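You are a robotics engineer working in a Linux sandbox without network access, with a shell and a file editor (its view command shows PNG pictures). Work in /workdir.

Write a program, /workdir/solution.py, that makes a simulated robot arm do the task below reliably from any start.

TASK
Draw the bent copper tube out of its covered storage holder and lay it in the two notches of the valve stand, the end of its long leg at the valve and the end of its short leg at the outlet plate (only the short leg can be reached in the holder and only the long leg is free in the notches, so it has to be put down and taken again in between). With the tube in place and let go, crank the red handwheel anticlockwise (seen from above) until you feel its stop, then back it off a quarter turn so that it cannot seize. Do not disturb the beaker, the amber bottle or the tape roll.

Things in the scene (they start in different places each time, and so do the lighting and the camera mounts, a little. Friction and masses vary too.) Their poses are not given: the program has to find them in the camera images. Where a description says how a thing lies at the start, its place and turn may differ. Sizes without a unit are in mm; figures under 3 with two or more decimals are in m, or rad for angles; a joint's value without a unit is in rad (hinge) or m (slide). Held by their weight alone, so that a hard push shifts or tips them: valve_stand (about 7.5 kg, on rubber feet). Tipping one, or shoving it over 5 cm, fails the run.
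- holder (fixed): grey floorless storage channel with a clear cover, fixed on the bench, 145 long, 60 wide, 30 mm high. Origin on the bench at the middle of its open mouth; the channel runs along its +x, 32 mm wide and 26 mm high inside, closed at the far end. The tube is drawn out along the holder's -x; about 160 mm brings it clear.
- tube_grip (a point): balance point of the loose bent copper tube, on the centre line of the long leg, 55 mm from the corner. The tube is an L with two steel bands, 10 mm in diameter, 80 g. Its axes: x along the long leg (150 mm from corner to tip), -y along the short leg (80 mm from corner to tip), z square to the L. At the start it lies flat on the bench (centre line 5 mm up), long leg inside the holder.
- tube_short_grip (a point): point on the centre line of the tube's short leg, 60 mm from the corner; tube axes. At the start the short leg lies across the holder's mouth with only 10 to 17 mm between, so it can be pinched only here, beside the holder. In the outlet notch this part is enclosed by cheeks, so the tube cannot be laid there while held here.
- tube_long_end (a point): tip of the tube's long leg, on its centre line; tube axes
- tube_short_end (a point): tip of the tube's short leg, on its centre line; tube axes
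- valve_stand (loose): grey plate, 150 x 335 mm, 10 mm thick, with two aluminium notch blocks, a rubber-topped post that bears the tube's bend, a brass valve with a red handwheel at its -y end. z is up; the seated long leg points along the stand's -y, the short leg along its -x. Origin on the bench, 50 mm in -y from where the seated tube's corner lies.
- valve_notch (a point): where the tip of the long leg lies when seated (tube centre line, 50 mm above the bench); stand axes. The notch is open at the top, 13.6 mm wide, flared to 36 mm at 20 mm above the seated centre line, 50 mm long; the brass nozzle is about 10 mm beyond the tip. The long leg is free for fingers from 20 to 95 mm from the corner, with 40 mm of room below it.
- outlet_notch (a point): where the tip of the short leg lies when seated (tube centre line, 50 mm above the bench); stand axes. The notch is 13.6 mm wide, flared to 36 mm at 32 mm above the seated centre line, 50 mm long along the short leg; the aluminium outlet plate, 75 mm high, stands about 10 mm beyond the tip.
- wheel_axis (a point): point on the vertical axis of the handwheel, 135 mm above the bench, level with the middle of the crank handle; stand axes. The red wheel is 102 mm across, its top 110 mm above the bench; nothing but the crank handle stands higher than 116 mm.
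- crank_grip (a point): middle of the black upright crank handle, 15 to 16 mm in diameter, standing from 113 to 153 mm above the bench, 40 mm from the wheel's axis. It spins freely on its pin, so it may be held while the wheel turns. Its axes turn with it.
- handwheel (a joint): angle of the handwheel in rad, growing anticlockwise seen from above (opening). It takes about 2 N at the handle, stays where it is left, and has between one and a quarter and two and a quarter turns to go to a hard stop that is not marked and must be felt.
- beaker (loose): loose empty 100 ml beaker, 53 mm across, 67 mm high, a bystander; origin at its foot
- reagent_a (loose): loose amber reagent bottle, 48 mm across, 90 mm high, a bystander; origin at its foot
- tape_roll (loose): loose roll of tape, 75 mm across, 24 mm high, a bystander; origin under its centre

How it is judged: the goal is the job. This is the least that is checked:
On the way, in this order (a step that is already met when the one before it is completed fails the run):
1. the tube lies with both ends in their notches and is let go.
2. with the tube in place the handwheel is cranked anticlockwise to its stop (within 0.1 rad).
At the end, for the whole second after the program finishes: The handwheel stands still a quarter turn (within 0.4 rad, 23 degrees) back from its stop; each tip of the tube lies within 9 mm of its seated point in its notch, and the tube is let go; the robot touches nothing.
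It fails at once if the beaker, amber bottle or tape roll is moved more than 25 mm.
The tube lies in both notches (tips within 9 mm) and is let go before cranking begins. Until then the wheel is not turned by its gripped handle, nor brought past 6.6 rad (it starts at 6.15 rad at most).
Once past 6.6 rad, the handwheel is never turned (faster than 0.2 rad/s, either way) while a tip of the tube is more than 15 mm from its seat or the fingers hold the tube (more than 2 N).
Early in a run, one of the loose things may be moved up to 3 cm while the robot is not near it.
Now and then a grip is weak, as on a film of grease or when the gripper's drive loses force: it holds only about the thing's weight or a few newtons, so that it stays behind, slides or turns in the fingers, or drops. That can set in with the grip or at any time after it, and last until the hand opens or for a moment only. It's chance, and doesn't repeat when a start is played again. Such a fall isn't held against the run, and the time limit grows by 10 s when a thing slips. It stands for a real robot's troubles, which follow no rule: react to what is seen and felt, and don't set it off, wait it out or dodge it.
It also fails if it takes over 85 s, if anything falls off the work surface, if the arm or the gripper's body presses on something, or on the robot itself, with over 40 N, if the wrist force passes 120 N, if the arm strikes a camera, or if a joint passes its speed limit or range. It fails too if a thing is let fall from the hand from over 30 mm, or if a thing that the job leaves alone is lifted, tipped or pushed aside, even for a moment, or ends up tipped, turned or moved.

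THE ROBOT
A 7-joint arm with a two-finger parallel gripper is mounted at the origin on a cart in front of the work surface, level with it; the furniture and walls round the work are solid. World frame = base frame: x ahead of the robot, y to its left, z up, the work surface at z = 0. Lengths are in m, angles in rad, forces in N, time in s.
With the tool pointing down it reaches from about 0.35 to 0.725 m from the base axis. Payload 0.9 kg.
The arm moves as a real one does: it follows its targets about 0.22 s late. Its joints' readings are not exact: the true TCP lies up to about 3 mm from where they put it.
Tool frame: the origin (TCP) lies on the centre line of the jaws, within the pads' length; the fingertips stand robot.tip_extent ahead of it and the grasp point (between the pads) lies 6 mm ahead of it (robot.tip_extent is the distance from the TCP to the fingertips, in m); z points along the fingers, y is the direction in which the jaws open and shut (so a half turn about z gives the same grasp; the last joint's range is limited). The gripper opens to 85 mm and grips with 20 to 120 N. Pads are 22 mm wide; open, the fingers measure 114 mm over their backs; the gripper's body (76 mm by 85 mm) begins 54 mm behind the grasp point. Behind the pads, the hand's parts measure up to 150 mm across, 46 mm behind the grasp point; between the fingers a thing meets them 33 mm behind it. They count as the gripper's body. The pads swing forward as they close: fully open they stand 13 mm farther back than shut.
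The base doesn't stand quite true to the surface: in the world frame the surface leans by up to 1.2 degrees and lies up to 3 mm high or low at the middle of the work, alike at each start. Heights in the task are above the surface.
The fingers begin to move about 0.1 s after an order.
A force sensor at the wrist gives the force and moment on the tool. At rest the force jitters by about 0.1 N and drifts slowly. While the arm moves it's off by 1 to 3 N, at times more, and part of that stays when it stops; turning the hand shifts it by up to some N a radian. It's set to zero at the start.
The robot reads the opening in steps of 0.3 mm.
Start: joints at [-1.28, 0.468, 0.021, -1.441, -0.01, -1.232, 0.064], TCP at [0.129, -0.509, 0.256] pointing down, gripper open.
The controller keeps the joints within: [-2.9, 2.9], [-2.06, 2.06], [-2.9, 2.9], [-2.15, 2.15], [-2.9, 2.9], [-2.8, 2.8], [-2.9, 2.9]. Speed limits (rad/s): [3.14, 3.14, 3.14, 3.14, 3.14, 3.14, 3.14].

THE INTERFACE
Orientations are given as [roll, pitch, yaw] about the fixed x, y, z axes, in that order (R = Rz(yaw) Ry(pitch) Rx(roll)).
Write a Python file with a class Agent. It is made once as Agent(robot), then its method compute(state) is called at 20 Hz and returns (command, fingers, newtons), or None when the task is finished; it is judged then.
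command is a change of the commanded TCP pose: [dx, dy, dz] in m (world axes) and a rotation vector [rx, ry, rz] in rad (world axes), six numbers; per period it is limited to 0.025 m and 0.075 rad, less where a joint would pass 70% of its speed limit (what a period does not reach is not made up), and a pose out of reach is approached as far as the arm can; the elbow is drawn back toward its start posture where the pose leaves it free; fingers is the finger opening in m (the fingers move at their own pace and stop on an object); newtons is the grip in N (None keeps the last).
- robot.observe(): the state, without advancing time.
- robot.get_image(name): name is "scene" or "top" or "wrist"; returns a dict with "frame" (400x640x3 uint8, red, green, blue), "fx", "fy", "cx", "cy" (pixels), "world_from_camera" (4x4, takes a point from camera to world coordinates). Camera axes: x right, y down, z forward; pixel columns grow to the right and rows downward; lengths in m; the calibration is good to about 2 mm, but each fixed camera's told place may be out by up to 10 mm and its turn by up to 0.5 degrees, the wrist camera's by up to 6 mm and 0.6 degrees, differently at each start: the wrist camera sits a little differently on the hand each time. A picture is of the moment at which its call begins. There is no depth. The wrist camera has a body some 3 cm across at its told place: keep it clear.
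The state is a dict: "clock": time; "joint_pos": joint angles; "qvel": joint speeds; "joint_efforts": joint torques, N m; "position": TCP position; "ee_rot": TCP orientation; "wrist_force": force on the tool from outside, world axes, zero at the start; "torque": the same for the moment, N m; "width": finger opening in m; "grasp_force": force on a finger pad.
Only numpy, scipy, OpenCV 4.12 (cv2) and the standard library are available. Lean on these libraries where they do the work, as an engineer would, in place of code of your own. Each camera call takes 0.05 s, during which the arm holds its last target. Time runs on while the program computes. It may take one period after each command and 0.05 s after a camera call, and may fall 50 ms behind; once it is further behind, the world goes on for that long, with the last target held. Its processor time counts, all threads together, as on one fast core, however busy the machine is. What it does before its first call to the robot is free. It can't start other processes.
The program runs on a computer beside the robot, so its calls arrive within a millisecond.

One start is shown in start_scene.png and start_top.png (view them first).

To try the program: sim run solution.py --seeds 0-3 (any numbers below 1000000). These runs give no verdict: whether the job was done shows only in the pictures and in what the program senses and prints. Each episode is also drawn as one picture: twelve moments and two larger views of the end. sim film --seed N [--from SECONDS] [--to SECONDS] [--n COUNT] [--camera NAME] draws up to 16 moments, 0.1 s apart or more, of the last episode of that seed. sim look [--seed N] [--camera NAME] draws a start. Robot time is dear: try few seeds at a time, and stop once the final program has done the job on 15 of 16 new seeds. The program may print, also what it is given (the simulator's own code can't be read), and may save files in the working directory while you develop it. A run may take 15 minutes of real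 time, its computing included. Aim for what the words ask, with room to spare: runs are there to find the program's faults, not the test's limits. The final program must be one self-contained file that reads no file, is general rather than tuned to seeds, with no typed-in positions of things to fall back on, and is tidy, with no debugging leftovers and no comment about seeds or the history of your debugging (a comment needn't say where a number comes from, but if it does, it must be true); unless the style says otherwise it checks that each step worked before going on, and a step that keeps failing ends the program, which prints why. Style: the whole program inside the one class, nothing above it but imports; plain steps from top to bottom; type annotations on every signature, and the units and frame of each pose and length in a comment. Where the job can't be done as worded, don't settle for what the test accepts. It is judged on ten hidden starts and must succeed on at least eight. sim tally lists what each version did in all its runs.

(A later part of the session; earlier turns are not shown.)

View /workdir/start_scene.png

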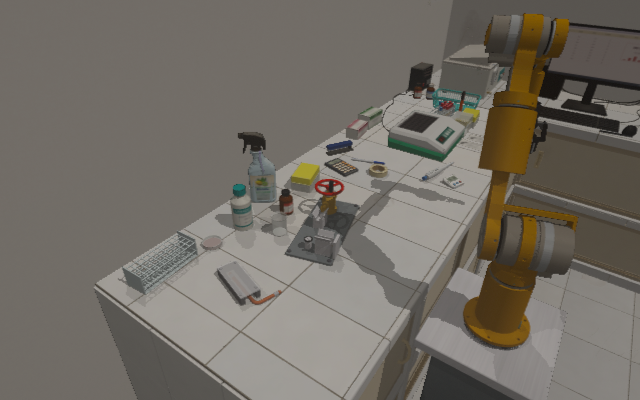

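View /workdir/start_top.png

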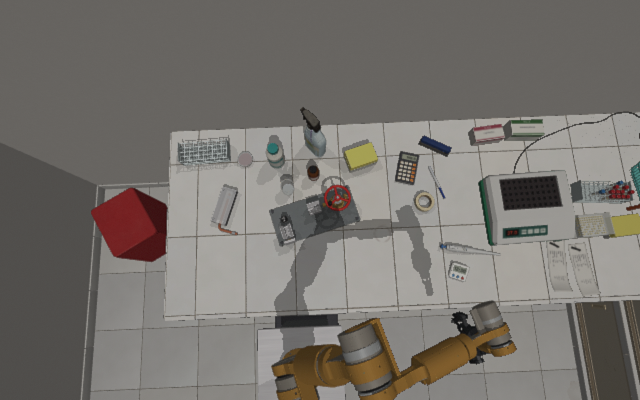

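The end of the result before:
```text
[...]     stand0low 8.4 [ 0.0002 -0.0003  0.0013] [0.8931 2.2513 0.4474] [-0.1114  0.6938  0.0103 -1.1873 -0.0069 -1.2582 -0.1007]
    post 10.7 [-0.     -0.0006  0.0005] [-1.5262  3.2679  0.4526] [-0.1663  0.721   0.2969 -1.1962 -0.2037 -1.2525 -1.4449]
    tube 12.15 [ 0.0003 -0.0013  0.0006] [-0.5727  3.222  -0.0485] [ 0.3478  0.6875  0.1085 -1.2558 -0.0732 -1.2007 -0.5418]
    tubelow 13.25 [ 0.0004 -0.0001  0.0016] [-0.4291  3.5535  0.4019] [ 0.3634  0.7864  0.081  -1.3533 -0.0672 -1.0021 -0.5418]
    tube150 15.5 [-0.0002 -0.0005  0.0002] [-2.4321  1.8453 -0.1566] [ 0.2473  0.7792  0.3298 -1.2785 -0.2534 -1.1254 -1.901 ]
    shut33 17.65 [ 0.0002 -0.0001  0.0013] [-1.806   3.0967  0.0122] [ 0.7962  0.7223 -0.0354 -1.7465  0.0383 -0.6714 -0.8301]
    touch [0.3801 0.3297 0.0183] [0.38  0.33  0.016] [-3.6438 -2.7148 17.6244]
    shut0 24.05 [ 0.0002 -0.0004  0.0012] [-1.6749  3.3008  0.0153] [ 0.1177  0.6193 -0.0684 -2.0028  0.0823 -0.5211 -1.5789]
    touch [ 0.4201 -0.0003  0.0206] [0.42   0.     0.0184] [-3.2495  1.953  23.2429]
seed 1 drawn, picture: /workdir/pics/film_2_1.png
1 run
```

```bash
cd /workdir; python3 -c "
import cv2,numpy as np
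n='wheel stand90 stand0 stand0low post tube tubelow tube150'.split()
c=[cv2.imread(f'd/p1_{i}.png') for i in n]
cv2.imwrite('m.png',np.vstack([np.hstack(c[i:i+2]) for i in range(0,8,2)]))
import pickle
log,ims=pickle.load(open('d/probe1.pkl','rb'))
np.set_printoptions(precision=4,suppress=True,linewidth=200)
for st,p,y in log:
  if 26.2<st['clock']<27.8 or 4<st['clock']<5.1: print(round(st['clock'],2),p,st['position'],st['wrist_force'],st['width'])
"
```

View /workdir/m.png

View /workdir/pics/film_2_1.png

```text
4.05 [ 0.6079 -0.1923  0.27  ] [ 0.6054 -0.2012  0.2707] [-1.9423  3.5961 -0.1816] 0.08512
4.1 [ 0.6105 -0.1823  0.27  ] [ 0.6055 -0.2007  0.2707] [-2.1523  3.1642 -0.4858] 0.08512
4.15 [ 0.6138 -0.1694  0.27  ] [ 0.6058 -0.199   0.2706] [-1.5696  2.2347  0.4158] 0.08512
4.2 [ 0.6176 -0.1547  0.27  ] [ 0.6066 -0.1952  0.2704] [-2.3387  1.565   0.151 ] 0.08512
4.25 [ 0.6215 -0.1394  0.27  ] [ 0.6085 -0.1887  0.2702] [-1.9478  0.7984 -0.485 ] 0.08512
4.3 [ 0.6253 -0.1247  0.27  ] [ 0.6112 -0.1796  0.27  ] [-0.4202  2.5423 -0.1753] 0.08512
4.35 [ 0.6286 -0.1118  0.27  ] [ 0.6141 -0.1682  0.2698] [-0.6494  2.0681  1.1234] 0.08512
4.4 [ 0.6311 -0.1018  0.27  ] [ 0.6174 -0.1554  0.27  ] [-2.1444  3.6934  2.172 ] 0.08512
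4.45 [ 0.6328 -0.0954  0.27  ] [ 0.621  -0.1421  0.2704] [-2.1463  3.2745  1.3701] 0.08512
4.5 [ 0.6333 -0.0932  0.27  ] [ 0.6246 -0.1293  0.2707] [-1.4214  4.7971  1.5848] 0.08512
4.55 [ 0.6333 -0.0932  0.27  ] [ 0.6277 -0.1178  0.2708] [0.9305 4.2105 1.587 ] 0.08512
4.6 [ 0.6333 -0.0932  0.27  ] [ 0.6301 -0.1086  0.2708] [-0.1302  3.5905  1.331 ] 0.08512
4.65 [ 0.6333 -0.0932  0.27  ] [ 0.6317 -0.1022  0.2707] [-0.1956  3.169   0.5872] 0.08512
4.7 [ 0.6333 -0.0932  0.27  ] [ 0.6324 -0.0985  0.2706] [-1.0299  3.0094 -0.6507] 0.08512
4.75 [ 0.6333 -0.0932  0.27  ] [ 0.6328 -0.0966  0.2706] [-1.1797  3.9571  0.427 ] 0.08512
4.8 [ 0.6333 -0.0932  0.27  ] [ 0.633  -0.0958  0.2706] [-1.409   3.6986  0.5161] 0.08512
4.85 [ 0.6333 -0.0932  0.27  ] [ 0.6331 -0.0954  0.2706] [-1.1549  3.4928  0.3812] 0.08512
4.9 [ 0.6333 -0.0932  0.27  ] [ 0.6332 -0.0951  0.2706] [-1.671   3.239   0.5664] 0.08512
4.95 [ 0.6333 -0.0932  0.27  ] [ 0.6332 -0.0949  0.2707] [-1.7252  2.7964  0.2517] 0.08512
5.0 [ 0.6333 -0.0932  0.27  ] [ 0.6332 -0.0947  0.2706] [-1.8089  2.7628  0.4204] 0.08512
26.25 [0.42   0.     0.0228] [ 0.42   -0.0003  0.0251] [-1.132   3.1209 -0.2383] 0.0
26.3 [0.42   0.     0.0224] [ 0.42   -0.0003  0.0247] [-1.4408  3.0861  0.0902] 0.0
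26.35 [0.42  0.    0.022] [ 0.42   -0.0003  0.0243] [-1.2712  2.9044 -0.0399] 0.0
26.4 [0.42   0.     0.0216] [ 0.42   -0.0003  0.0239] [-1.4738  3.1908 -0.1522] 0.0
26.45 [0.42   0.     0.0212] [ 0.42   -0.0003  0.0235] [-1.8235  3.1048 -0.0752] 0.0
26.5 [0.42   0.     0.0208] [ 0.42   -0.0003  0.0231] [-1.5716  3.2615 -0.4186] 0.0
26.55 [0.42   0.     0.0204] [ 0.42   -0.0003  0.0227] [-1.7872  2.7785 -0.1022] 0.0
26.6 [0.42 0.   0.02] [ 0.42   -0.0003  0.0223] [-1.6118  3.3553 -0.1379] 0.0
26.65 [0.42   0.     0.0196] [ 0.42   -0.0003  0.0219] [-1.6307  3.0246  0.5034] 0.0
26.7 [0.42   0.     0.0192] [ 0.42   -0.0003  0.0215] [-1.8635  3.1029  0.1816] 0.0
26.75 [0.42   0.     0.0188] [ 0.42   -0.0003  0.0211] [-1.8527  2.9864  0.1224] 0.0
26.8 [0.42   0.     0.0184] [ 0.42   -0.0003  0.0207] [-2.5203  3.2589  6.8915] -0.0
26.85 [0.42   0.     0.0184] [ 0.4201 -0.0003  0.0207] [-3.0437  4.3845 12.9488] -0.0
26.9 [0.42   0.     0.0184] [ 0.4201 -0.0003  0.0207] [-3.9569  4.6806 15.5501] -0.0
26.95 [0.42   0.     0.0184] [ 0.4201 -0.0003  0.0207] [-4.4856  5.0013 19.3647] -0.0
27.0 [0.42   0.     0.0184] [ 0.4201 -0.0003  0.0207] [-4.7098  4.7477 20.4765] -0.0
27.05 [0.42   0.     0.0184] [ 0.4201 -0.0003  0.0206] [-5.2758  5.1265 21.8155] -0.0
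27.1 [0.42   0.     0.0184] [ 0.4201 -0.0003  0.0206] [-5.3191  4.9691 21.9608] -0.0
27.15 [0.42   0.     0.0184] [ 0.4201 -0.0003  0.0206] [-5.4562  4.9475 22.5373] -0.0
27.2 [0.42   0.     0.0184] [ 0.4201 -0.0003  0.0206] [-5.3051  5.0947 22.8736] -0.0
27.25 [0.42   0.     0.0184] [ 0.4201 -0.0003  0.0206] [-5.4211  5.1476 23.1435] -0.0
27.3 [0.42   0.     0.0184] [ 0.4201 -0.0003  0.0206] [-5.2205  5.2175 23.0418] -0.0
27.35 [0.42   0.     0.0184] [ 0.4201 -0.0003  0.0206] [-5.2479  5.0438 23.6122] -0.0
27.4 [0.42   0.     0.0184] [ 0.4201 -0.0003  0.0206] [-4.9244  5.2538 23.2582] -0.0
27.45 [0.42   0.     0.0201] [ 0.4201 -0.0003  0.0206] [-4.8542  5.285  23.0038] -0.0
27.5 [0.42   0.     0.0249] [ 0.42   -0.0003  0.0206] [-4.9757  5.1924 22.5524] -0.0
27.55 [0.42   0.     0.0325] [ 0.4201 -0.0003  0.0207] [-4.262   5.2296 20.8545] -0.0
27.6 [0.42   0.     0.0423] [ 0.42   -0.0003  0.0208] [-0.349   3.9464  4.8754] -0.0
27.65 [0.42   0.     0.0534] [ 0.4187 -0.0003  0.0221] [-0.5046  2.6403 -1.1285] 0.0
27.7 [0.42  0.    0.065] [ 0.4166 -0.0003  0.0258] [-1.7187  2.9115 -0.6295] 0.0
27.75 [0.42   0.     0.0761] [ 0.4159 -0.0001  0.0323] [-2.9161  3.7935 -0.4564] 0.0
```

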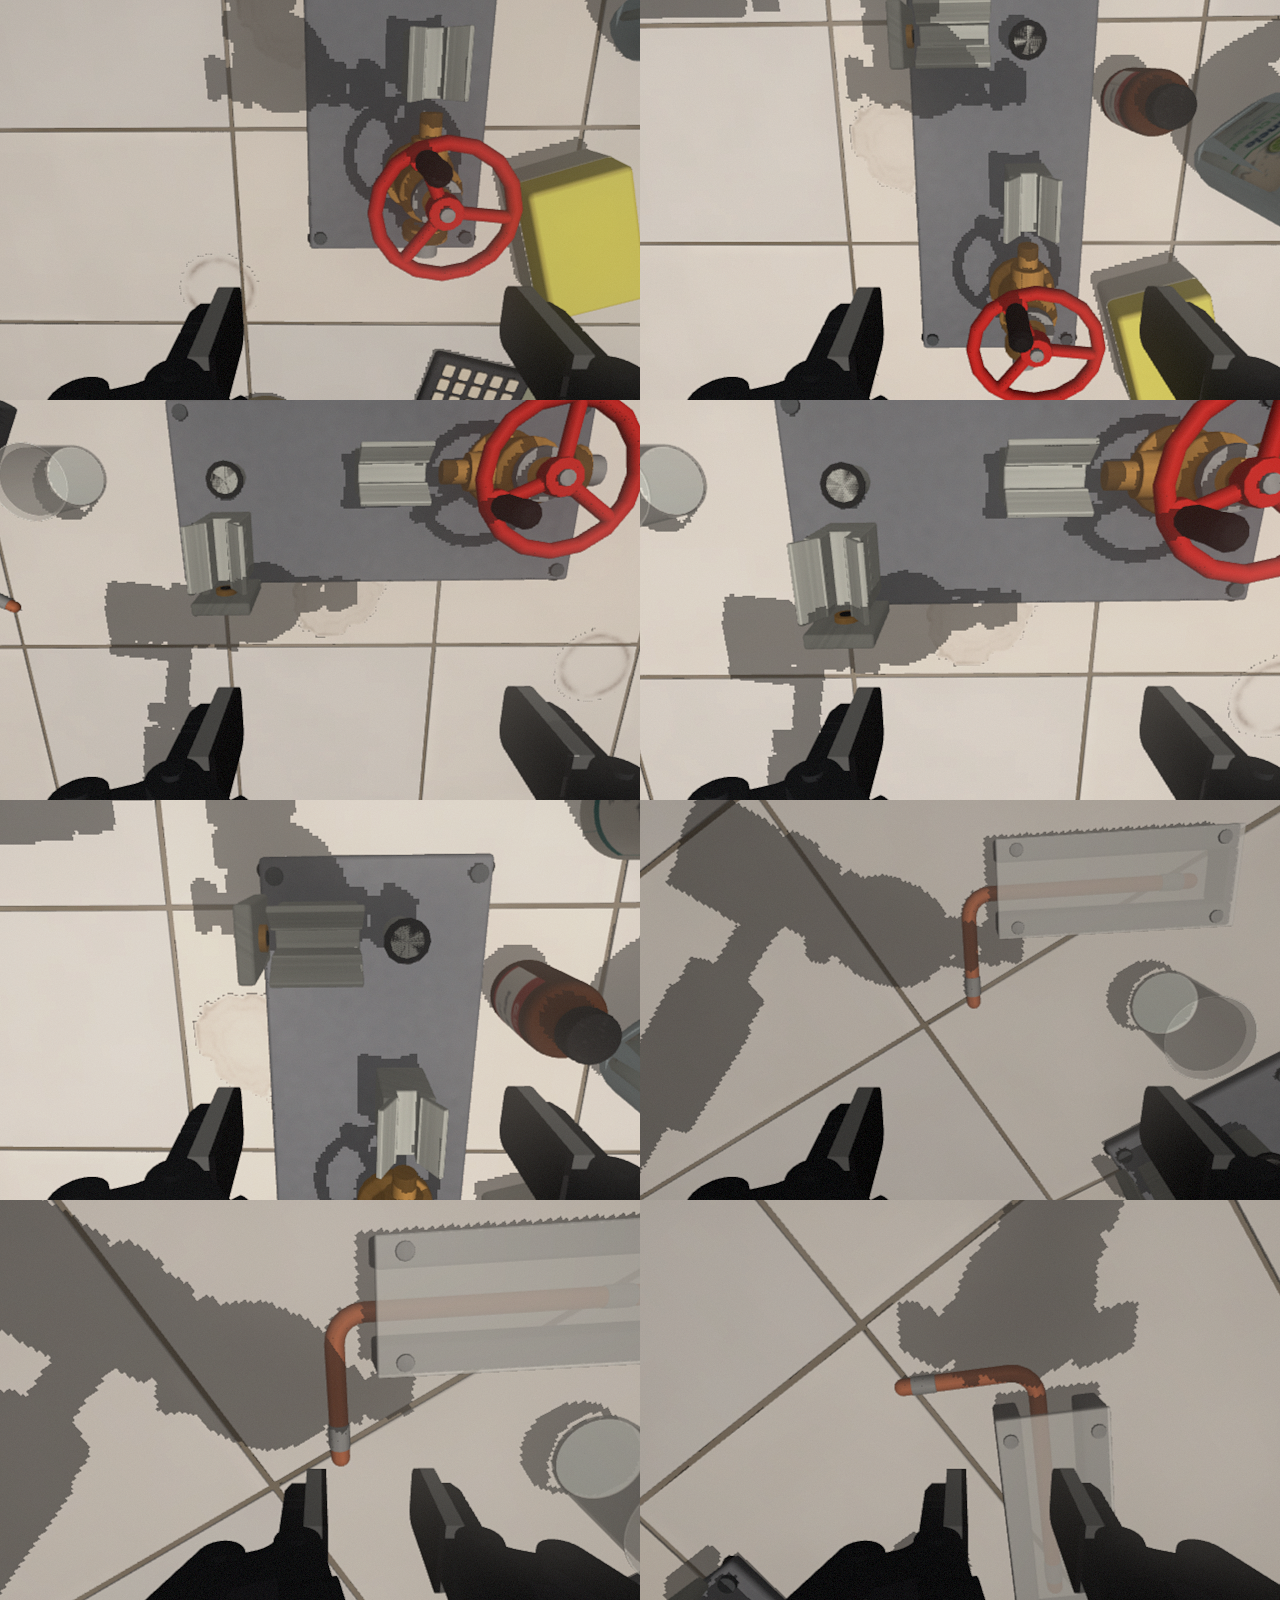

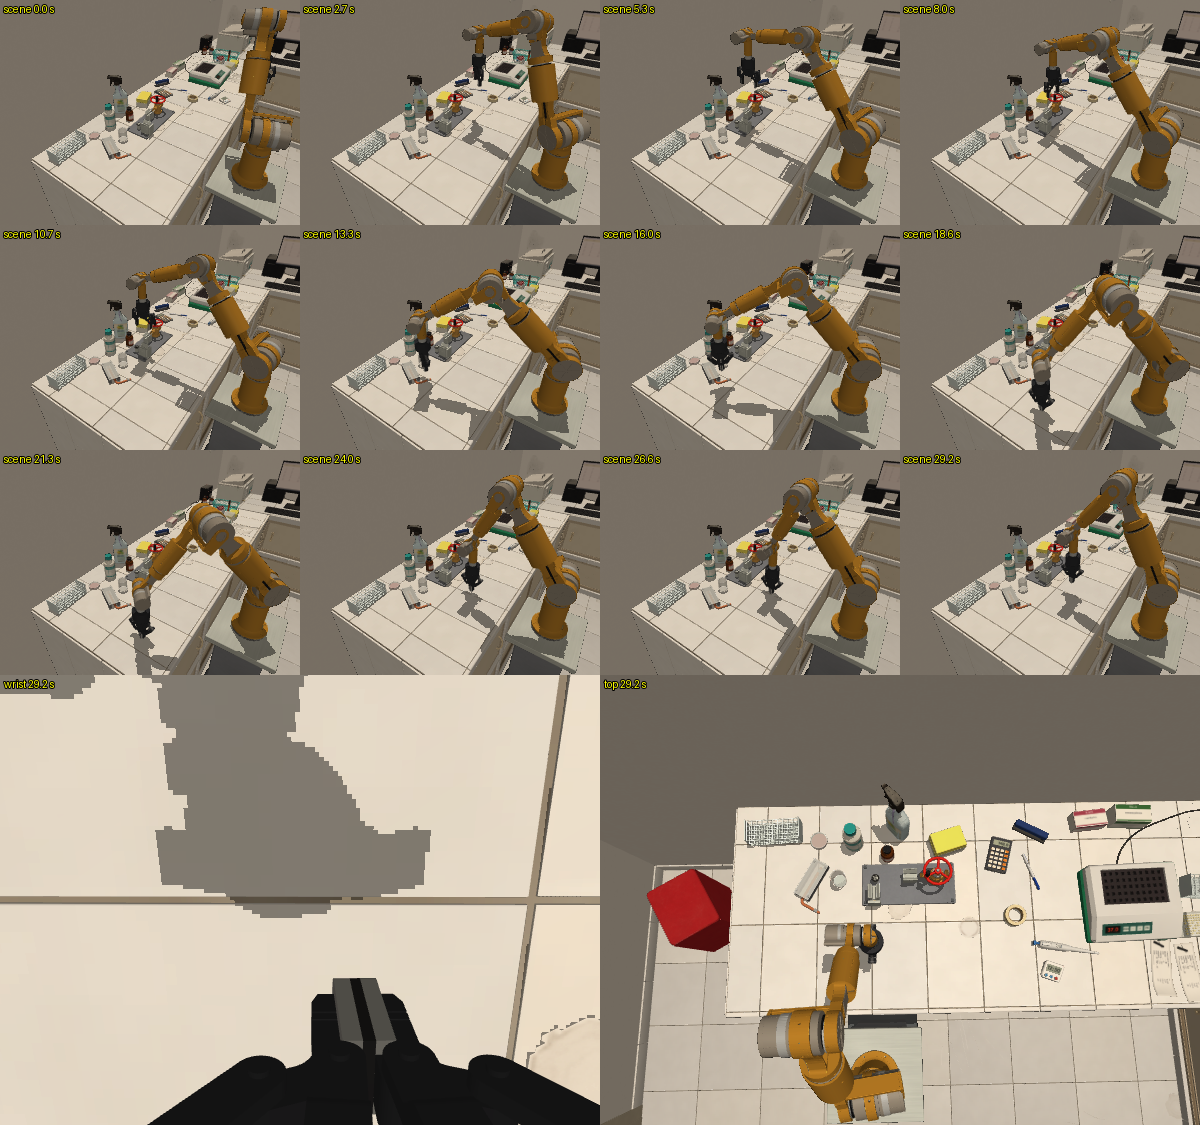

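```bash
cd /workdir; cat > a1.py <<'E'
import cv2,numpy as np,pickle
from scipy.spatial.transform import Rotation as Rot
log,ims=pickle.load(open('d/probe1.pkl','rb'))
np.set_printoptions(precision=4,suppress=True,linewidth=200)
D={t:(im,st) for t,im,st in ims}
for t,im,st in ims[2:]:
    T=np.eye(4);T[:3,:3]=Rot.from_euler('xyz',st['ee_rot']).as_matrix();T[:3,3]=st['position']
    M=np.linalg.inv(T)@im['world_from_camera']
    print(t,M[:3,3],Rot.from_matrix(M[:3,:3]).as_euler('xyz',degrees=True),st['width'],im['fx'],im['cx'],im['cy'])
    w=st['width']; tip=0.025 if w<0.01 else 0.012 if w>0.08 else 0.0238
    for sg in(-1,1):
        c=np.linalg.inv(M)@[0.011,sg*w/2,tip,1]; print('   ',im['cx']+im['fx']*c[0]/c[2],im['cy']+im['fy']*c[1]/c[2])
def crop(t,x0,y0,w,h,k): return cv2.resize(D[t][0]['frame'][y0:y0+h,x0:x0+w,::-1],None,fx=k,fy=k,interpolation=cv2.INTER_NEAREST)
a=np.hstack([crop('stand0',160,270,110,110,6),crop('stand0',480,270,110,110,6)])
b=np.hstack([crop('post',220,70,220,130,3),crop('wheel',340,100,220,130,3)])
c=np.hstack([crop('tubelow',260,200,220,150,3),crop('shut0',270,230,220,150,3)])
cv2.imwrite('m.png',np.vstack([a,b,c]))
E
python3 a1.py
```

View /workdir/m.png

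```text
start [ 0.0795 -0.0209 -0.1167] [-17.8629  -0.0449  89.9903] 0.08544 447.94687423666556 319.91099866701785 196.162451300349
    252.17136689349343 276.5113749140476
    518.8693908729248 276.65161645041843
wheel [ 0.0795 -0.0209 -0.1168] [-17.8686  -0.0253  90.0117] 0.08512 447.94687423666556 319.91099866701785 196.162451300349
    252.56114038889456 276.3901130510192
    518.1338462532378 276.3974585813071
stand90 [ 0.0794 -0.0209 -0.1167] [-17.8582  -0.0441  90.0048] 0.08512 447.94687423666556 319.91099866701785 196.162451300349
    252.74981083022556 276.1130964287587
    518.5089230119655 276.1903863287459
stand0 [ 0.0797 -0.0212 -0.1167] [-17.8617  -0.0534  89.9604] 0.08512 447.94687423666556 319.91099866701785 196.162451300349
    253.47565996387806 276.8663411467066
    519.1936551474187 277.1492817377209
stand0low [ 0.0796 -0.0209 -0.117 ] [-17.8413  -0.042   89.9888] 0.08512 447.94687423666556 319.91099866701785 196.162451300349
    252.7381151423047 276.40332148218704
    517.9767624020675 276.54273491197733
post [ 0.0794 -0.0209 -0.1167] [-17.8603  -0.045   90.0131] 0.08512 447.94687423666556 319.91099866701785 196.162451300349
    252.73070783902347 276.26819568360065
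    518.500055538557 276.31312336517254
tube [ 0.0795 -0.0209 -0.1167] [-17.8548  -0.0439  89.9525] 0.08512 447.94687423666556 319.91099866701785 196.162451300349
    252.47528777373333 276.33872086645067
    518.1374775202352 276.6334861289845
tubelow [ 0.0796 -0.0209 -0.117 ] [-17.8522  -0.038   90.002 ] 0.030080000000000003 447.94687423666556 319.91099866701785 196.162451300349
    337.00435055116736 260.2135792528986
    423.9419841176928 260.236312139324
tube150 [ 0.0795 -0.0209 -0.1165] [-17.8466  -0.0556  90.012 ] 0.030080000000000003 447.94687423666556 319.91099866701785 196.162451300349
    337.4475111117738 260.6142892477368
    424.6453739149024 260.63528203260273
shut33 [ 0.0795 -0.0208 -0.1169] [-17.8568  -0.0368  89.999 ] 0.0 447.94687423666556 319.91099866701785 196.162451300349
    379.97440457798064 258.5261187026072
    379.97440457798064 258.5261187026072
shut0 [ 0.0796 -0.0209 -0.1169] [-17.8653  -0.0394  89.9866] 0.0 447.94687423666556 319.91099866701785 196.162451300349
    380.16954931706437 258.54669524759254
    380.16954931706437 258.54669524759254
```

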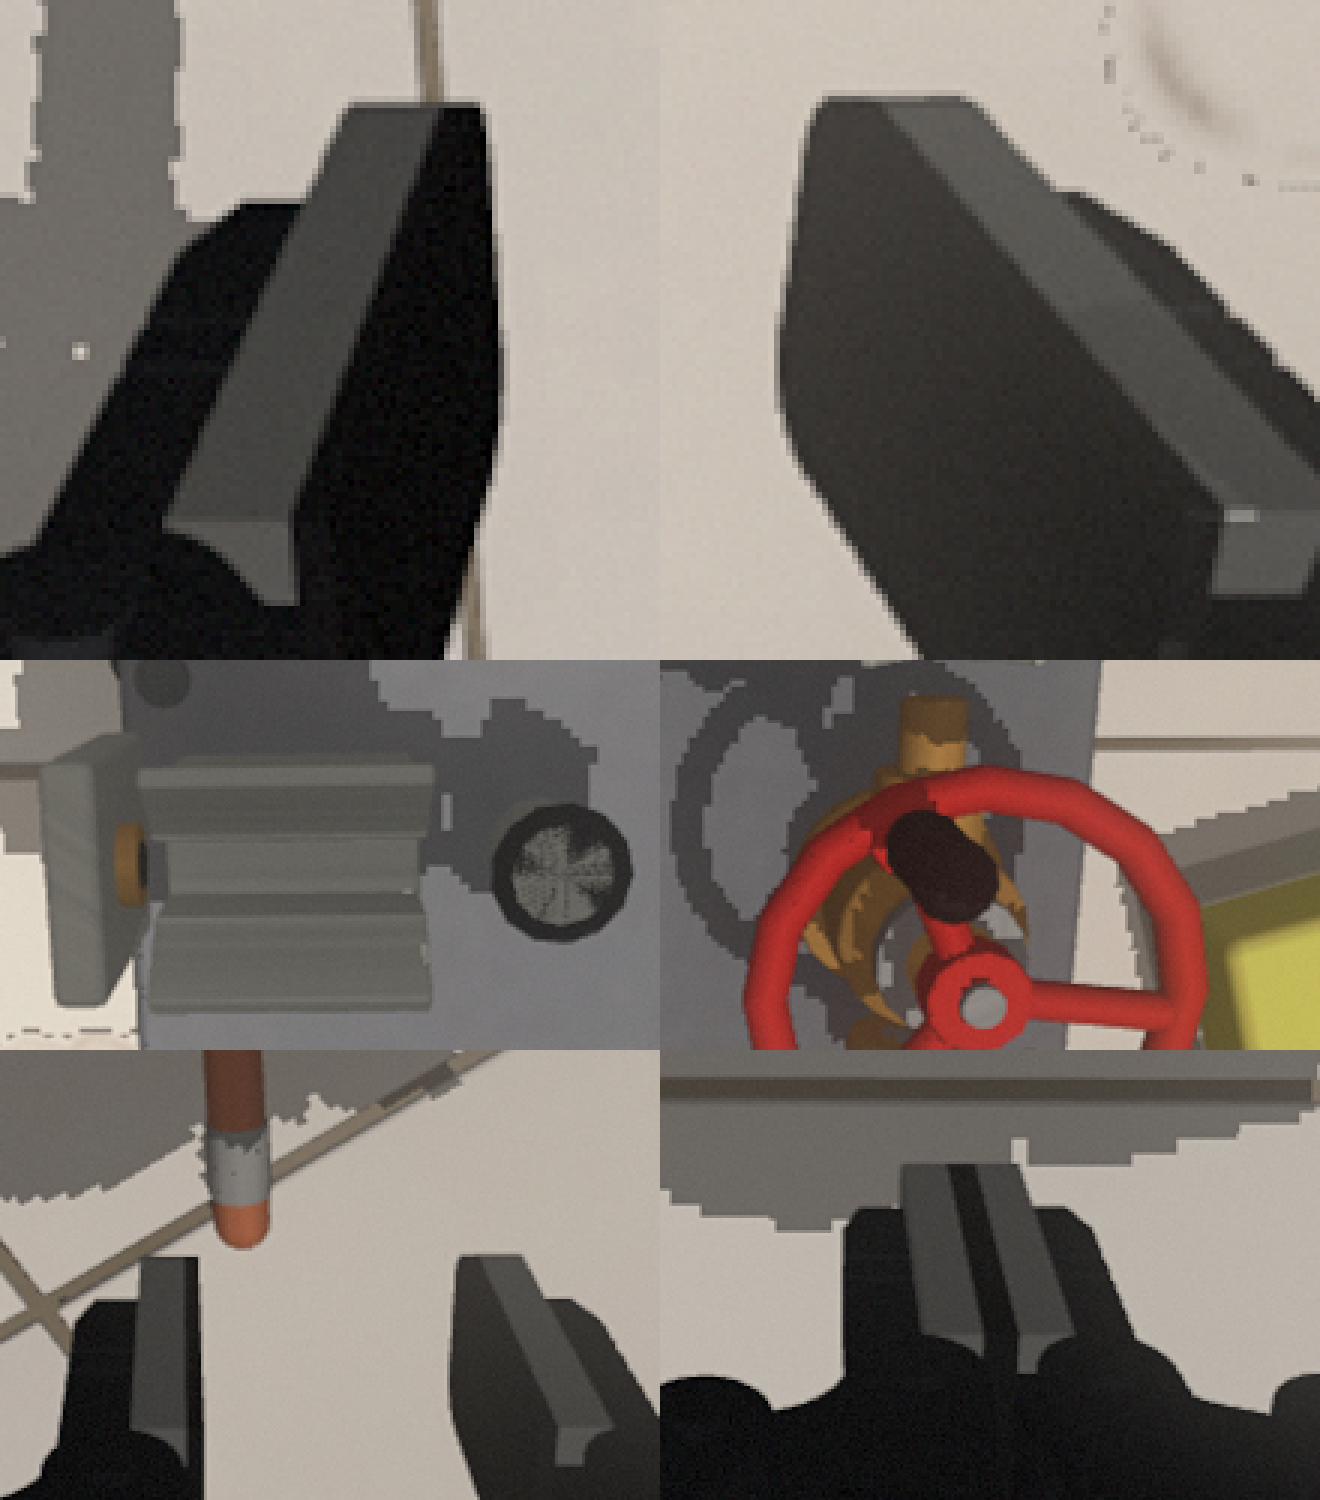

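```bash
cd /workdir; cat > a2.py <<'E'
import cv2,numpy as np,pickle
from scipy.spatial.transform import Rotation as Rot
from scipy.optimize import least_squares
log,ims=pickle.load(open('d/probe1.pkl','rb'))
np.set_printoptions(precision=4,suppress=True,linewidth=200)
D={t:(im,st) for t,im,st in ims}
def hsv(f):
    g=f.reshape(-1,3)[::7].astype(np.float32); l=g.sum(1); w=np.median(g[(l>=np.percentile(l,80))],0)
    return cv2.cvtColor((f/w).astype(np.float32),cv2.COLOR_RGB2HSV),w
for t,pts in dict(tubelow=[(337,140),(338,200),(342,258),(480,105),(480,80),(355,112)],wheel=[(376,210),(480,215),(430,120),(400,185),(435,170),(415,150),(360,160),(330,200)],post=[(560,200),(555,240),(263,138),(387,140),(370,130)]).items():
    h,w=hsv(D[t][0]['frame']); print(t,w)
    for u,v in pts: print('  ',u,v,D[t][0]['frame'][v,u],h[v,u])
out=[]
for t in ['top','stand0','post','tube']:
    h,w=hsv(D[t][0]['frame'])
    o=np.zeros((400,640,3),np.uint8); H=(h[...,0]+180)%360-180
    o[(H>7)&(H<24)&(h[...,1]>.3)]=(0,128,255); o[(H>-15)&(H<=7)&(h[...,1]>.5)]=(0,0,255); o[(H>=24)&(H<50)&(h[...,1]>.3)]=(0,255,255); o[h[...,2]<.22]=(255,0,0)
    out.append(o)
cv2.imwrite('m.png',np.vstack([np.hstack(out[:2]),np.hstack(out[2:])]))
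E
python3 a2.py
```

View /workdir/m.png

```text
tubelow [188. 180. 170.]
   337 140 [161  97  70] [17.155   0.5192  0.8564]
   338 200 [93 62 48] [17.5459  0.4292  0.4947]
   342 258 [160  97  71] [16.7841  0.5093  0.8511]
   480 105 [166 154 142] [25.4942  0.054   0.883 ]
   480 80 [171 165 157] [209.5068   0.0151   0.9235]
   355 112 [158  99  74] [16.9879  0.4821  0.8404]
wheel [200. 191. 179.]
   376 210 [179  51  46] [0.9435 0.7129 0.895 ]
   480 215 [176  53  45] [2.4903 0.7143 0.88  ]
   430 120 [91 68 43] [32.3492  0.472   0.455 ]
   400 185 [87 63 41] [29.3642  0.4734  0.435 ]
   435 170 [43 30 27] [5.8259 0.2984 0.215 ]
   415 150 [105  35  32] [0.7755 0.6595 0.525 ]
   360 160 [105 102 104] [230.3245   0.0964   0.581 ]
   330 200 [110 108 108] [222.6305   0.0884   0.6034]
post [221. 213. 202.]
   560 200 [67 51 42] [19.8532  0.3142  0.3032]
   555 240 [54 50 44] [38.2773  0.1085  0.2443]
   263 138 [117  89  55] [33.9658  0.4857  0.5294]
   387 140 [43 42 41] [221.3366   0.0414   0.203 ]
   370 130 [74 73 73] [222.1854   0.0735   0.3614]
```

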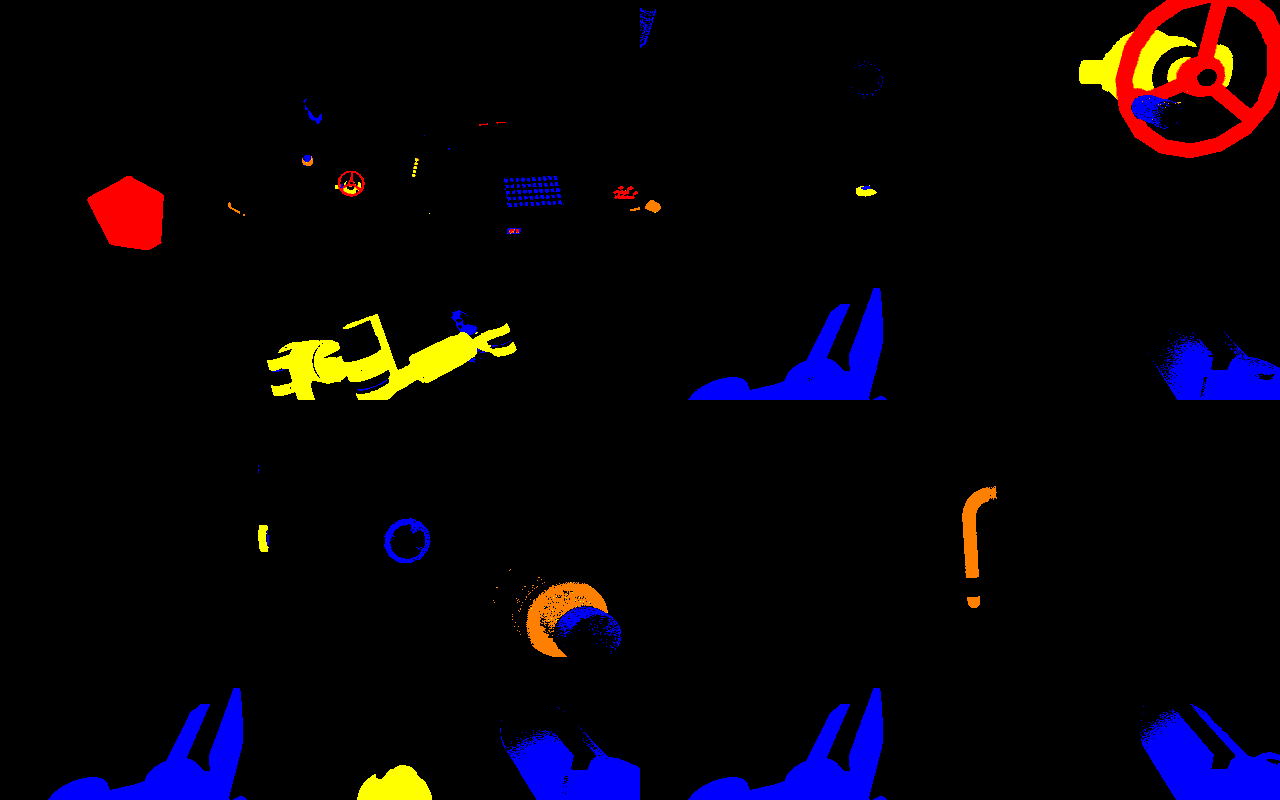

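```bash
cd /workdir; cat > a3.py <<'E'
import cv2,numpy as np,pickle
from scipy.spatial.transform import Rotation as Rot
from scipy.optimize import least_squares
log,ims=pickle.load(open('d/probe1.pkl','rb'))
np.set_printoptions(precision=4,suppress=True,linewidth=200)
D={t:(im,st) for t,im,st in ims}
def hsv(f):
    g=f.reshape(-1,3)[::7].astype(np.float32); l=g.sum(1); w=np.median(g[(l>=np.percentile(l,80))],0)
    return cv2.cvtColor((f/w).astype(np.float32),cv2.COLOR_RGB2HSV)
ring={};post={}
for t in 'wheel stand90 stand0 stand0low'.split():
    h=hsv(D[t][0]['frame']);H=(h[...,0]+180)%360-180
    m=((H>-15)&(H<=9)&(h[...,1]>.45)).astype(np.uint8)
    c=max(cv2.findContours(m,cv2.RETR_EXTERNAL,cv2.CHAIN_APPROX_NONE)[0],key=cv2.contourArea)[:,0].astype(float)
    ring[t]=c[(c[:,0]<638)&(c[:,1]>1)&(c[:,1]<398)][::3]
for t,(u,v) in dict(stand90=(387,39),stand0=(224,80),stand0low=(203,85),post=(407,140)).items():
    g=D[t][0]['frame'].mean(2).astype(np.float32); P=[]
    for a in np.arange(0,6.28,.1):
        r=np.arange(15,28,.25); p=cv2.remap(g,(u+r*np.cos(a)).astype('f')[None],(v+r*np.sin(a)).astype('f')[None],1)[0]
        i=np.argmin(p); j=i+np.argmax(p[i:]>p[i]+14); P.append((u+r[j]*np.cos(a),v+r[j]*np.sin(a)))
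    post[t]=np.array(P)
def tool(st):
    T=np.eye(4);T[:3,:3]=Rot.from_euler('xyz',st['ee_rot']).as_matrix();T[:3,3]=st['position'];return T
M0=np.linalg.inv(tool(D['stand90'][1]))@D['stand90'][0]['world_from_camera']
im=D['post'][0]
def mount(x):
    M=M0.copy();M[:3,3]+=x[:3];M[:3,:3]=M0[:3,:3]@Rot.from_rotvec(x[3:6]).as_matrix();return M
def cam(t,x): return D[t][0]['world_from_camera']@np.linalg.inv(M0)@mount(x)
def rays(T,p): 
    d=np.c_[(p[:,0]-im['cx'])/im['fx'],(p[:,1]-im['cy'])/im['fy'],np.ones(len(p))]@T[:3,:3].T;return d
def hit(T,p,z):
    d=rays(T,p);return T[:3,3]+d*((z-T[2,3])/d[:,2])[:,None]
def res(x,wf):
    o=[]
    for t,p in ring.items(): o.append((np.linalg.norm(hit(cam(t,x),p,x[8])[:,:2]-x[6:8],axis=1)-x[9])*1000)
    for t,p in post.items(): o.append((np.linalg.norm(hit(cam(t,x),p,x[12])[:,:2]-x[10:12],axis=1)-x[13])*1000)
    Mi=np.linalg.inv(mount(x))
    for sg,uv in((-1,(240.3,286.7)),(1,(506,285.8))):
        c=Mi@[0.011,sg*.08512/2,.012,1]; o.append(wf*(np.array([im['cx']+im['fx']*c[0]/c[2],im['cy']+im['fy']*c[1]/c[2]])-uv))
    o.append(x[3:6]/0.01*.5); o.append(x[:3]/0.006*.3)
    return np.concatenate(o)
for wf in(0,3):
    r=least_squares(res,np.r_[np.zeros(6),.636,-.2,.1,.051,.63,.014,.04,.012],args=(wf,),loss='soft_l1',f_scale=.5,x_scale=.001)
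    x=r.x;print(x[:3]*1000,np.degrees(x[3:6]),x[6:10],x[10:],np.median(abs(r.fun)),'dist',np.linalg.norm(x[6:8]-x[10:12]),res(x,1)[-10:-6])
# orthoimages
out=[]
for t,z in[('stand0low',.066),('post',.078),('stand90',.066),('stand0',.006)]:
    T=np.linalg.inv(cam(t,x));X,Y=np.meshgrid(np.arange(.72,.52,-.00025),np.arange(.08,-.27,-.00025),indexing='ij')
    c=np.stack([X,Y,X*0+z],-1)@T[:3,:3].T+T[:3,3]
    o=cv2.remap(D[t][0]['frame'],(im['cx']+im['fx']*c[...,0]/c[...,2]).astype('f'),(im['cy']+im['fy']*c[...,1]/c[...,2]).astype('f'),1)[...,::-1].copy()
    for q in(x[6:8],x[10:12]): cv2.drawMarker(o,(int((.08-q[1])/.00025),int((.72-q[0])/.00025)),(0,255,0))
    out.append(o)
cv2.imwrite('m.png',np.vstack([out[0][150:],out[1][150:]]));cv2.imwrite('m2.png',np.vstack([out[2][150:],out[3][:]]))
E
python3 a3.py
```

View /workdir/m.png

View /workdir/m2.png

```text
[   0.4596    4.1168 -617.4145] [0.1787 0.0563 0.3596] [ 0.67   -0.2193  0.7302  0.0491] [ 0.6649 -0.0059  0.6653  0.0135] 0.5679699434073572 dist 0.21348803203264197 [  63.1477 -188.9884 -150.4517 -188.4047]
[1.0957 3.5975 4.1861] [0.0445 0.1857 0.4284] [ 0.6707 -0.22    0.1071  0.0495] [ 0.6657 -0.0055  0.0416  0.0136] 0.506755176341505 dist 0.2145181157953916 [-1.6708 -0.0348  5.1279 -1.2655]
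```

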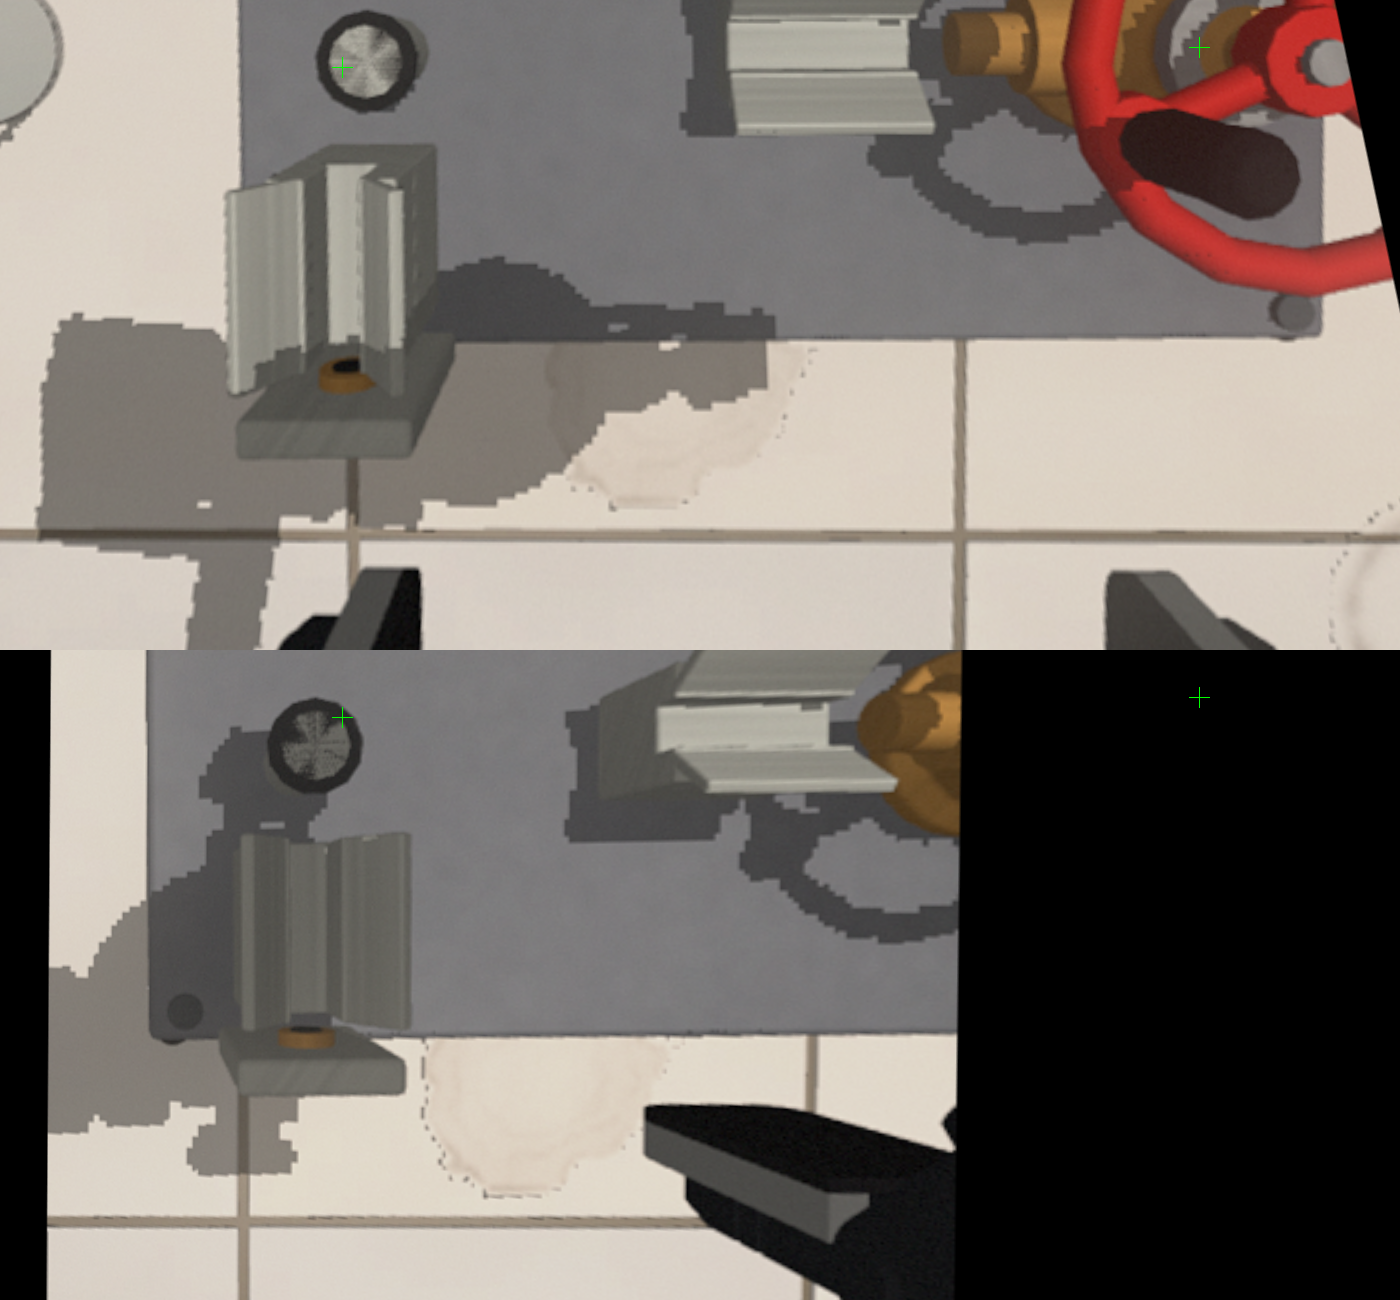

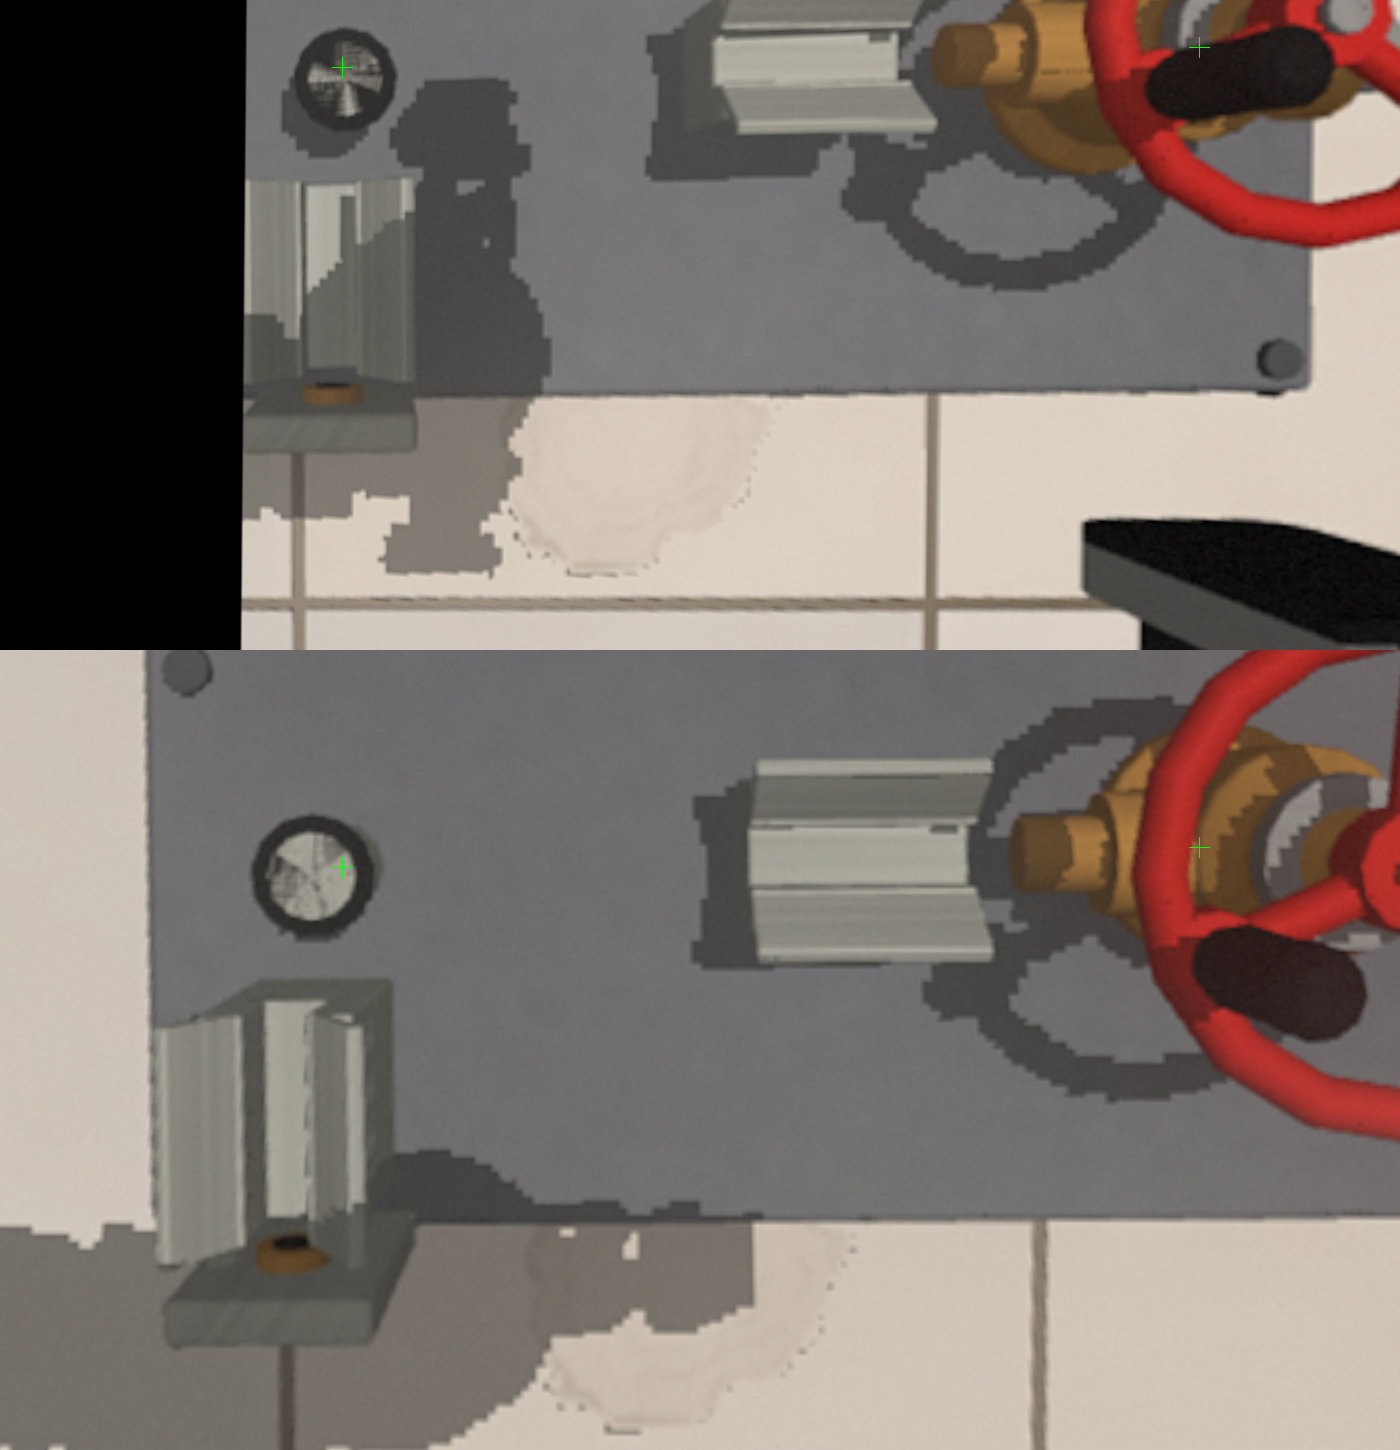

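```bash
cd /workdir; cat > a4.py <<'E'
exec(open('a3.py').read().split('for wf in')[0])
from scipy.ndimage import map_coordinates as mc
def line(t,p,q):
    g=D[t][0]['frame'][...,2].astype(float);p=np.array(p,float);q=np.array(q,float);d=(q-p)/np.linalg.norm(q-p);n=np.array([-d[1],d[0]]);o=[]
    for s in np.linspace(0,1,14):
        c=p+s*(q-p);r=np.arange(-8,8.1,.25);pr=np.mean([mc(g,[c[1]+r*n[1]+k*d[1],c[0]+r*n[0]+k*d[0]],order=1) for k in range(-5,6)],0)
        w=np.clip((pr.max()*.35+pr.min()*.65)-pr,0,None);o.append((w*r).sum()/w.sum())
    o=np.array(o);s=np.linspace(0,1,14);print(t,np.round(o-np.polyval(np.polyfit(s,o,1),s),1))
line('wheel',(8,322),(490,323));line('stand90',(8,24),(220,21));line('stand0',(8,246),(632,243));line('stand0low',(8,277),(632,275));line('post',(8,107),(632,101))
im=D['top'][0];print(im['cx'],im['cy'])
line('top',(175,227),(480,222));line('top',(175,157),(470,150))
# pixel-space adjustment
def res(x,free):
    global im
    im=dict(D['post'][0]); k1=x[17]*free
    im['fx']*=1+x[14]*free;im['fy']=im['fx'];im['cx']+=x[15]*1000*free;im['cy']+=x[16]*1000*free
    def und(p):
        q=(p-[im['cx'],im['cy']])/im['fx'];return q*(1+k1*(q**2).sum(1))[:,None]*im['fx']+[im['cx'],im['cy']]
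    o=[]
    for t,p in ring.items():
        T=cam(t,x);d=rays(T,und(p));d/=np.linalg.norm(d,axis=1)[:,None]
        a=np.linspace(0,2*np.pi,721);C=np.c_[x[6]+x[9]*np.cos(a),x[7]+x[9]*np.sin(a),a*0+x[8]]-T[:3,3];L=np.linalg.norm(C,axis=1)
        ang=np.arccos(np.clip(d@(C/L[:,None]).T,-1,1))-.005/L;o.append(ang.min(1)*450)
    for t,p in post.items():
        T=cam(t,x);o.append((np.linalg.norm(hit(T,und(p),x[12])[:,:2]-x[10:12],axis=1)-x[13])*450/(T[2,3]-x[12]))
    Mi=np.linalg.inv(mount(x))
    for sg,uv in((-1,(240.3,286.7)),(1,(506,285.8))):
        c=Mi@[0.011,sg*.08512/2,.012,1]; o.append(wf*(np.array([im['cx']+im['fx']*c[0]/c[2],im['cy']+im['fy']*c[1]/c[2]])-und(np.array([uv]))[0]))
    o.append(x[3:6]/0.01*.5); o.append(x[:3]/0.006*.5);o.append(x[14:]/[.01,.004,.004,.1]*.5)
    return np.concatenate(o)
for wf in (0,1):
  for free in(0,1):
    r=least_squares(res,np.r_[np.zeros(6),.67,-.22,.1,.046,.665,-.005,.04,.012,0,0,0,0],args=(free,),loss='soft_l1',f_scale=1,x_scale=.001)
    x=r.x;print(wf,free,x[:3]*1000,np.degrees(x[3:6]),x[6:10],x[10:14],x[14:],r.cost,'dist',np.linalg.norm(x[6:8]-x[10:12]))
E
python3 a4.py
```

```text
wheel [-0.1  0.1 -0.2 -0.3 -0.  -0.4  1.7 -0.2 -0.2 -0.3 -0.1 -0.1 -0.1  0.1]
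stand90 [-0.1  0.  -0.2 -0.3 -0.5 -0.9  1.1  0.7  0.6  0.5  0.4 -0.2 -0.5 -0.6]
stand0 [ 0.6  0.6  0.6  0.4  0.  -4.2  0.4  0.4  0.4 -0.  -0.   0.1  0.4  0.3]
stand0low [ 0.1  0.2  0.2  0.2 -1.  -0.   0.3  0.1  0.2 -0.  -0.2 -0.4  0.1  0.4]
post [ 1.4  1.4  1.5  1.3  0.9 -3.9 -5.8 -5.6  3.8  2.1  0.9  0.8  0.8  0.4]
318.4915422655185 203.44975772979342
top [ 0.5  0.4  0.7  0.4  0.6 -4.9  0.5  0.7  0.3  0.7  0.5 -1.3  0.6  0.5]
top [-1.6 -0.9 -1.7 -0.3 -0.7 -1.9  6.2 -2.1  8.5  0.4  2.2 -1.7 -4.3 -2.2]
0 0 [1.4171 2.3284 3.9485] [0.1076 0.4142 0.1855] [ 0.6713 -0.2202  0.1038  0.0448] [ 0.6658 -0.0048  0.0401  0.0137] [0. 0. 0. 0.] 3160.0059740075803 dist 0.2154957366876536
0 1 [ 131.5183 -156.0101   -0.2469] [13.0961 -0.3071 -1.2705] [ 0.6704 -0.2197 -2.3889  0.0416] [ 0.669  -0.0054 -2.4462  0.0148] [ 7.8071 -0.2724  0.0014 -4.462 ] 848.686383308206 dist 0.21427744281533148
1 0 [1.6871 2.7536 3.0761] [0.0596 0.3398 0.2072] [ 0.6713 -0.2202  0.1048  0.0448] [ 0.6659 -0.0048  0.0409  0.0137] [0. 0. 0. 0.] 3164.231705345611 dist 0.2154632663812103
1 1 [   24.0636     7.0209 -1182.5899] [15.2396 -3.0626  0.16  ] [ 0.6599 -0.2187 -0.942   0.0421] [ 0.6636 -0.0106 -0.8923  0.0133] [ 7.6386 -0.2034 -0.0067 -3.7709] 959.2905585976073 dist 0.20814648061400298
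```

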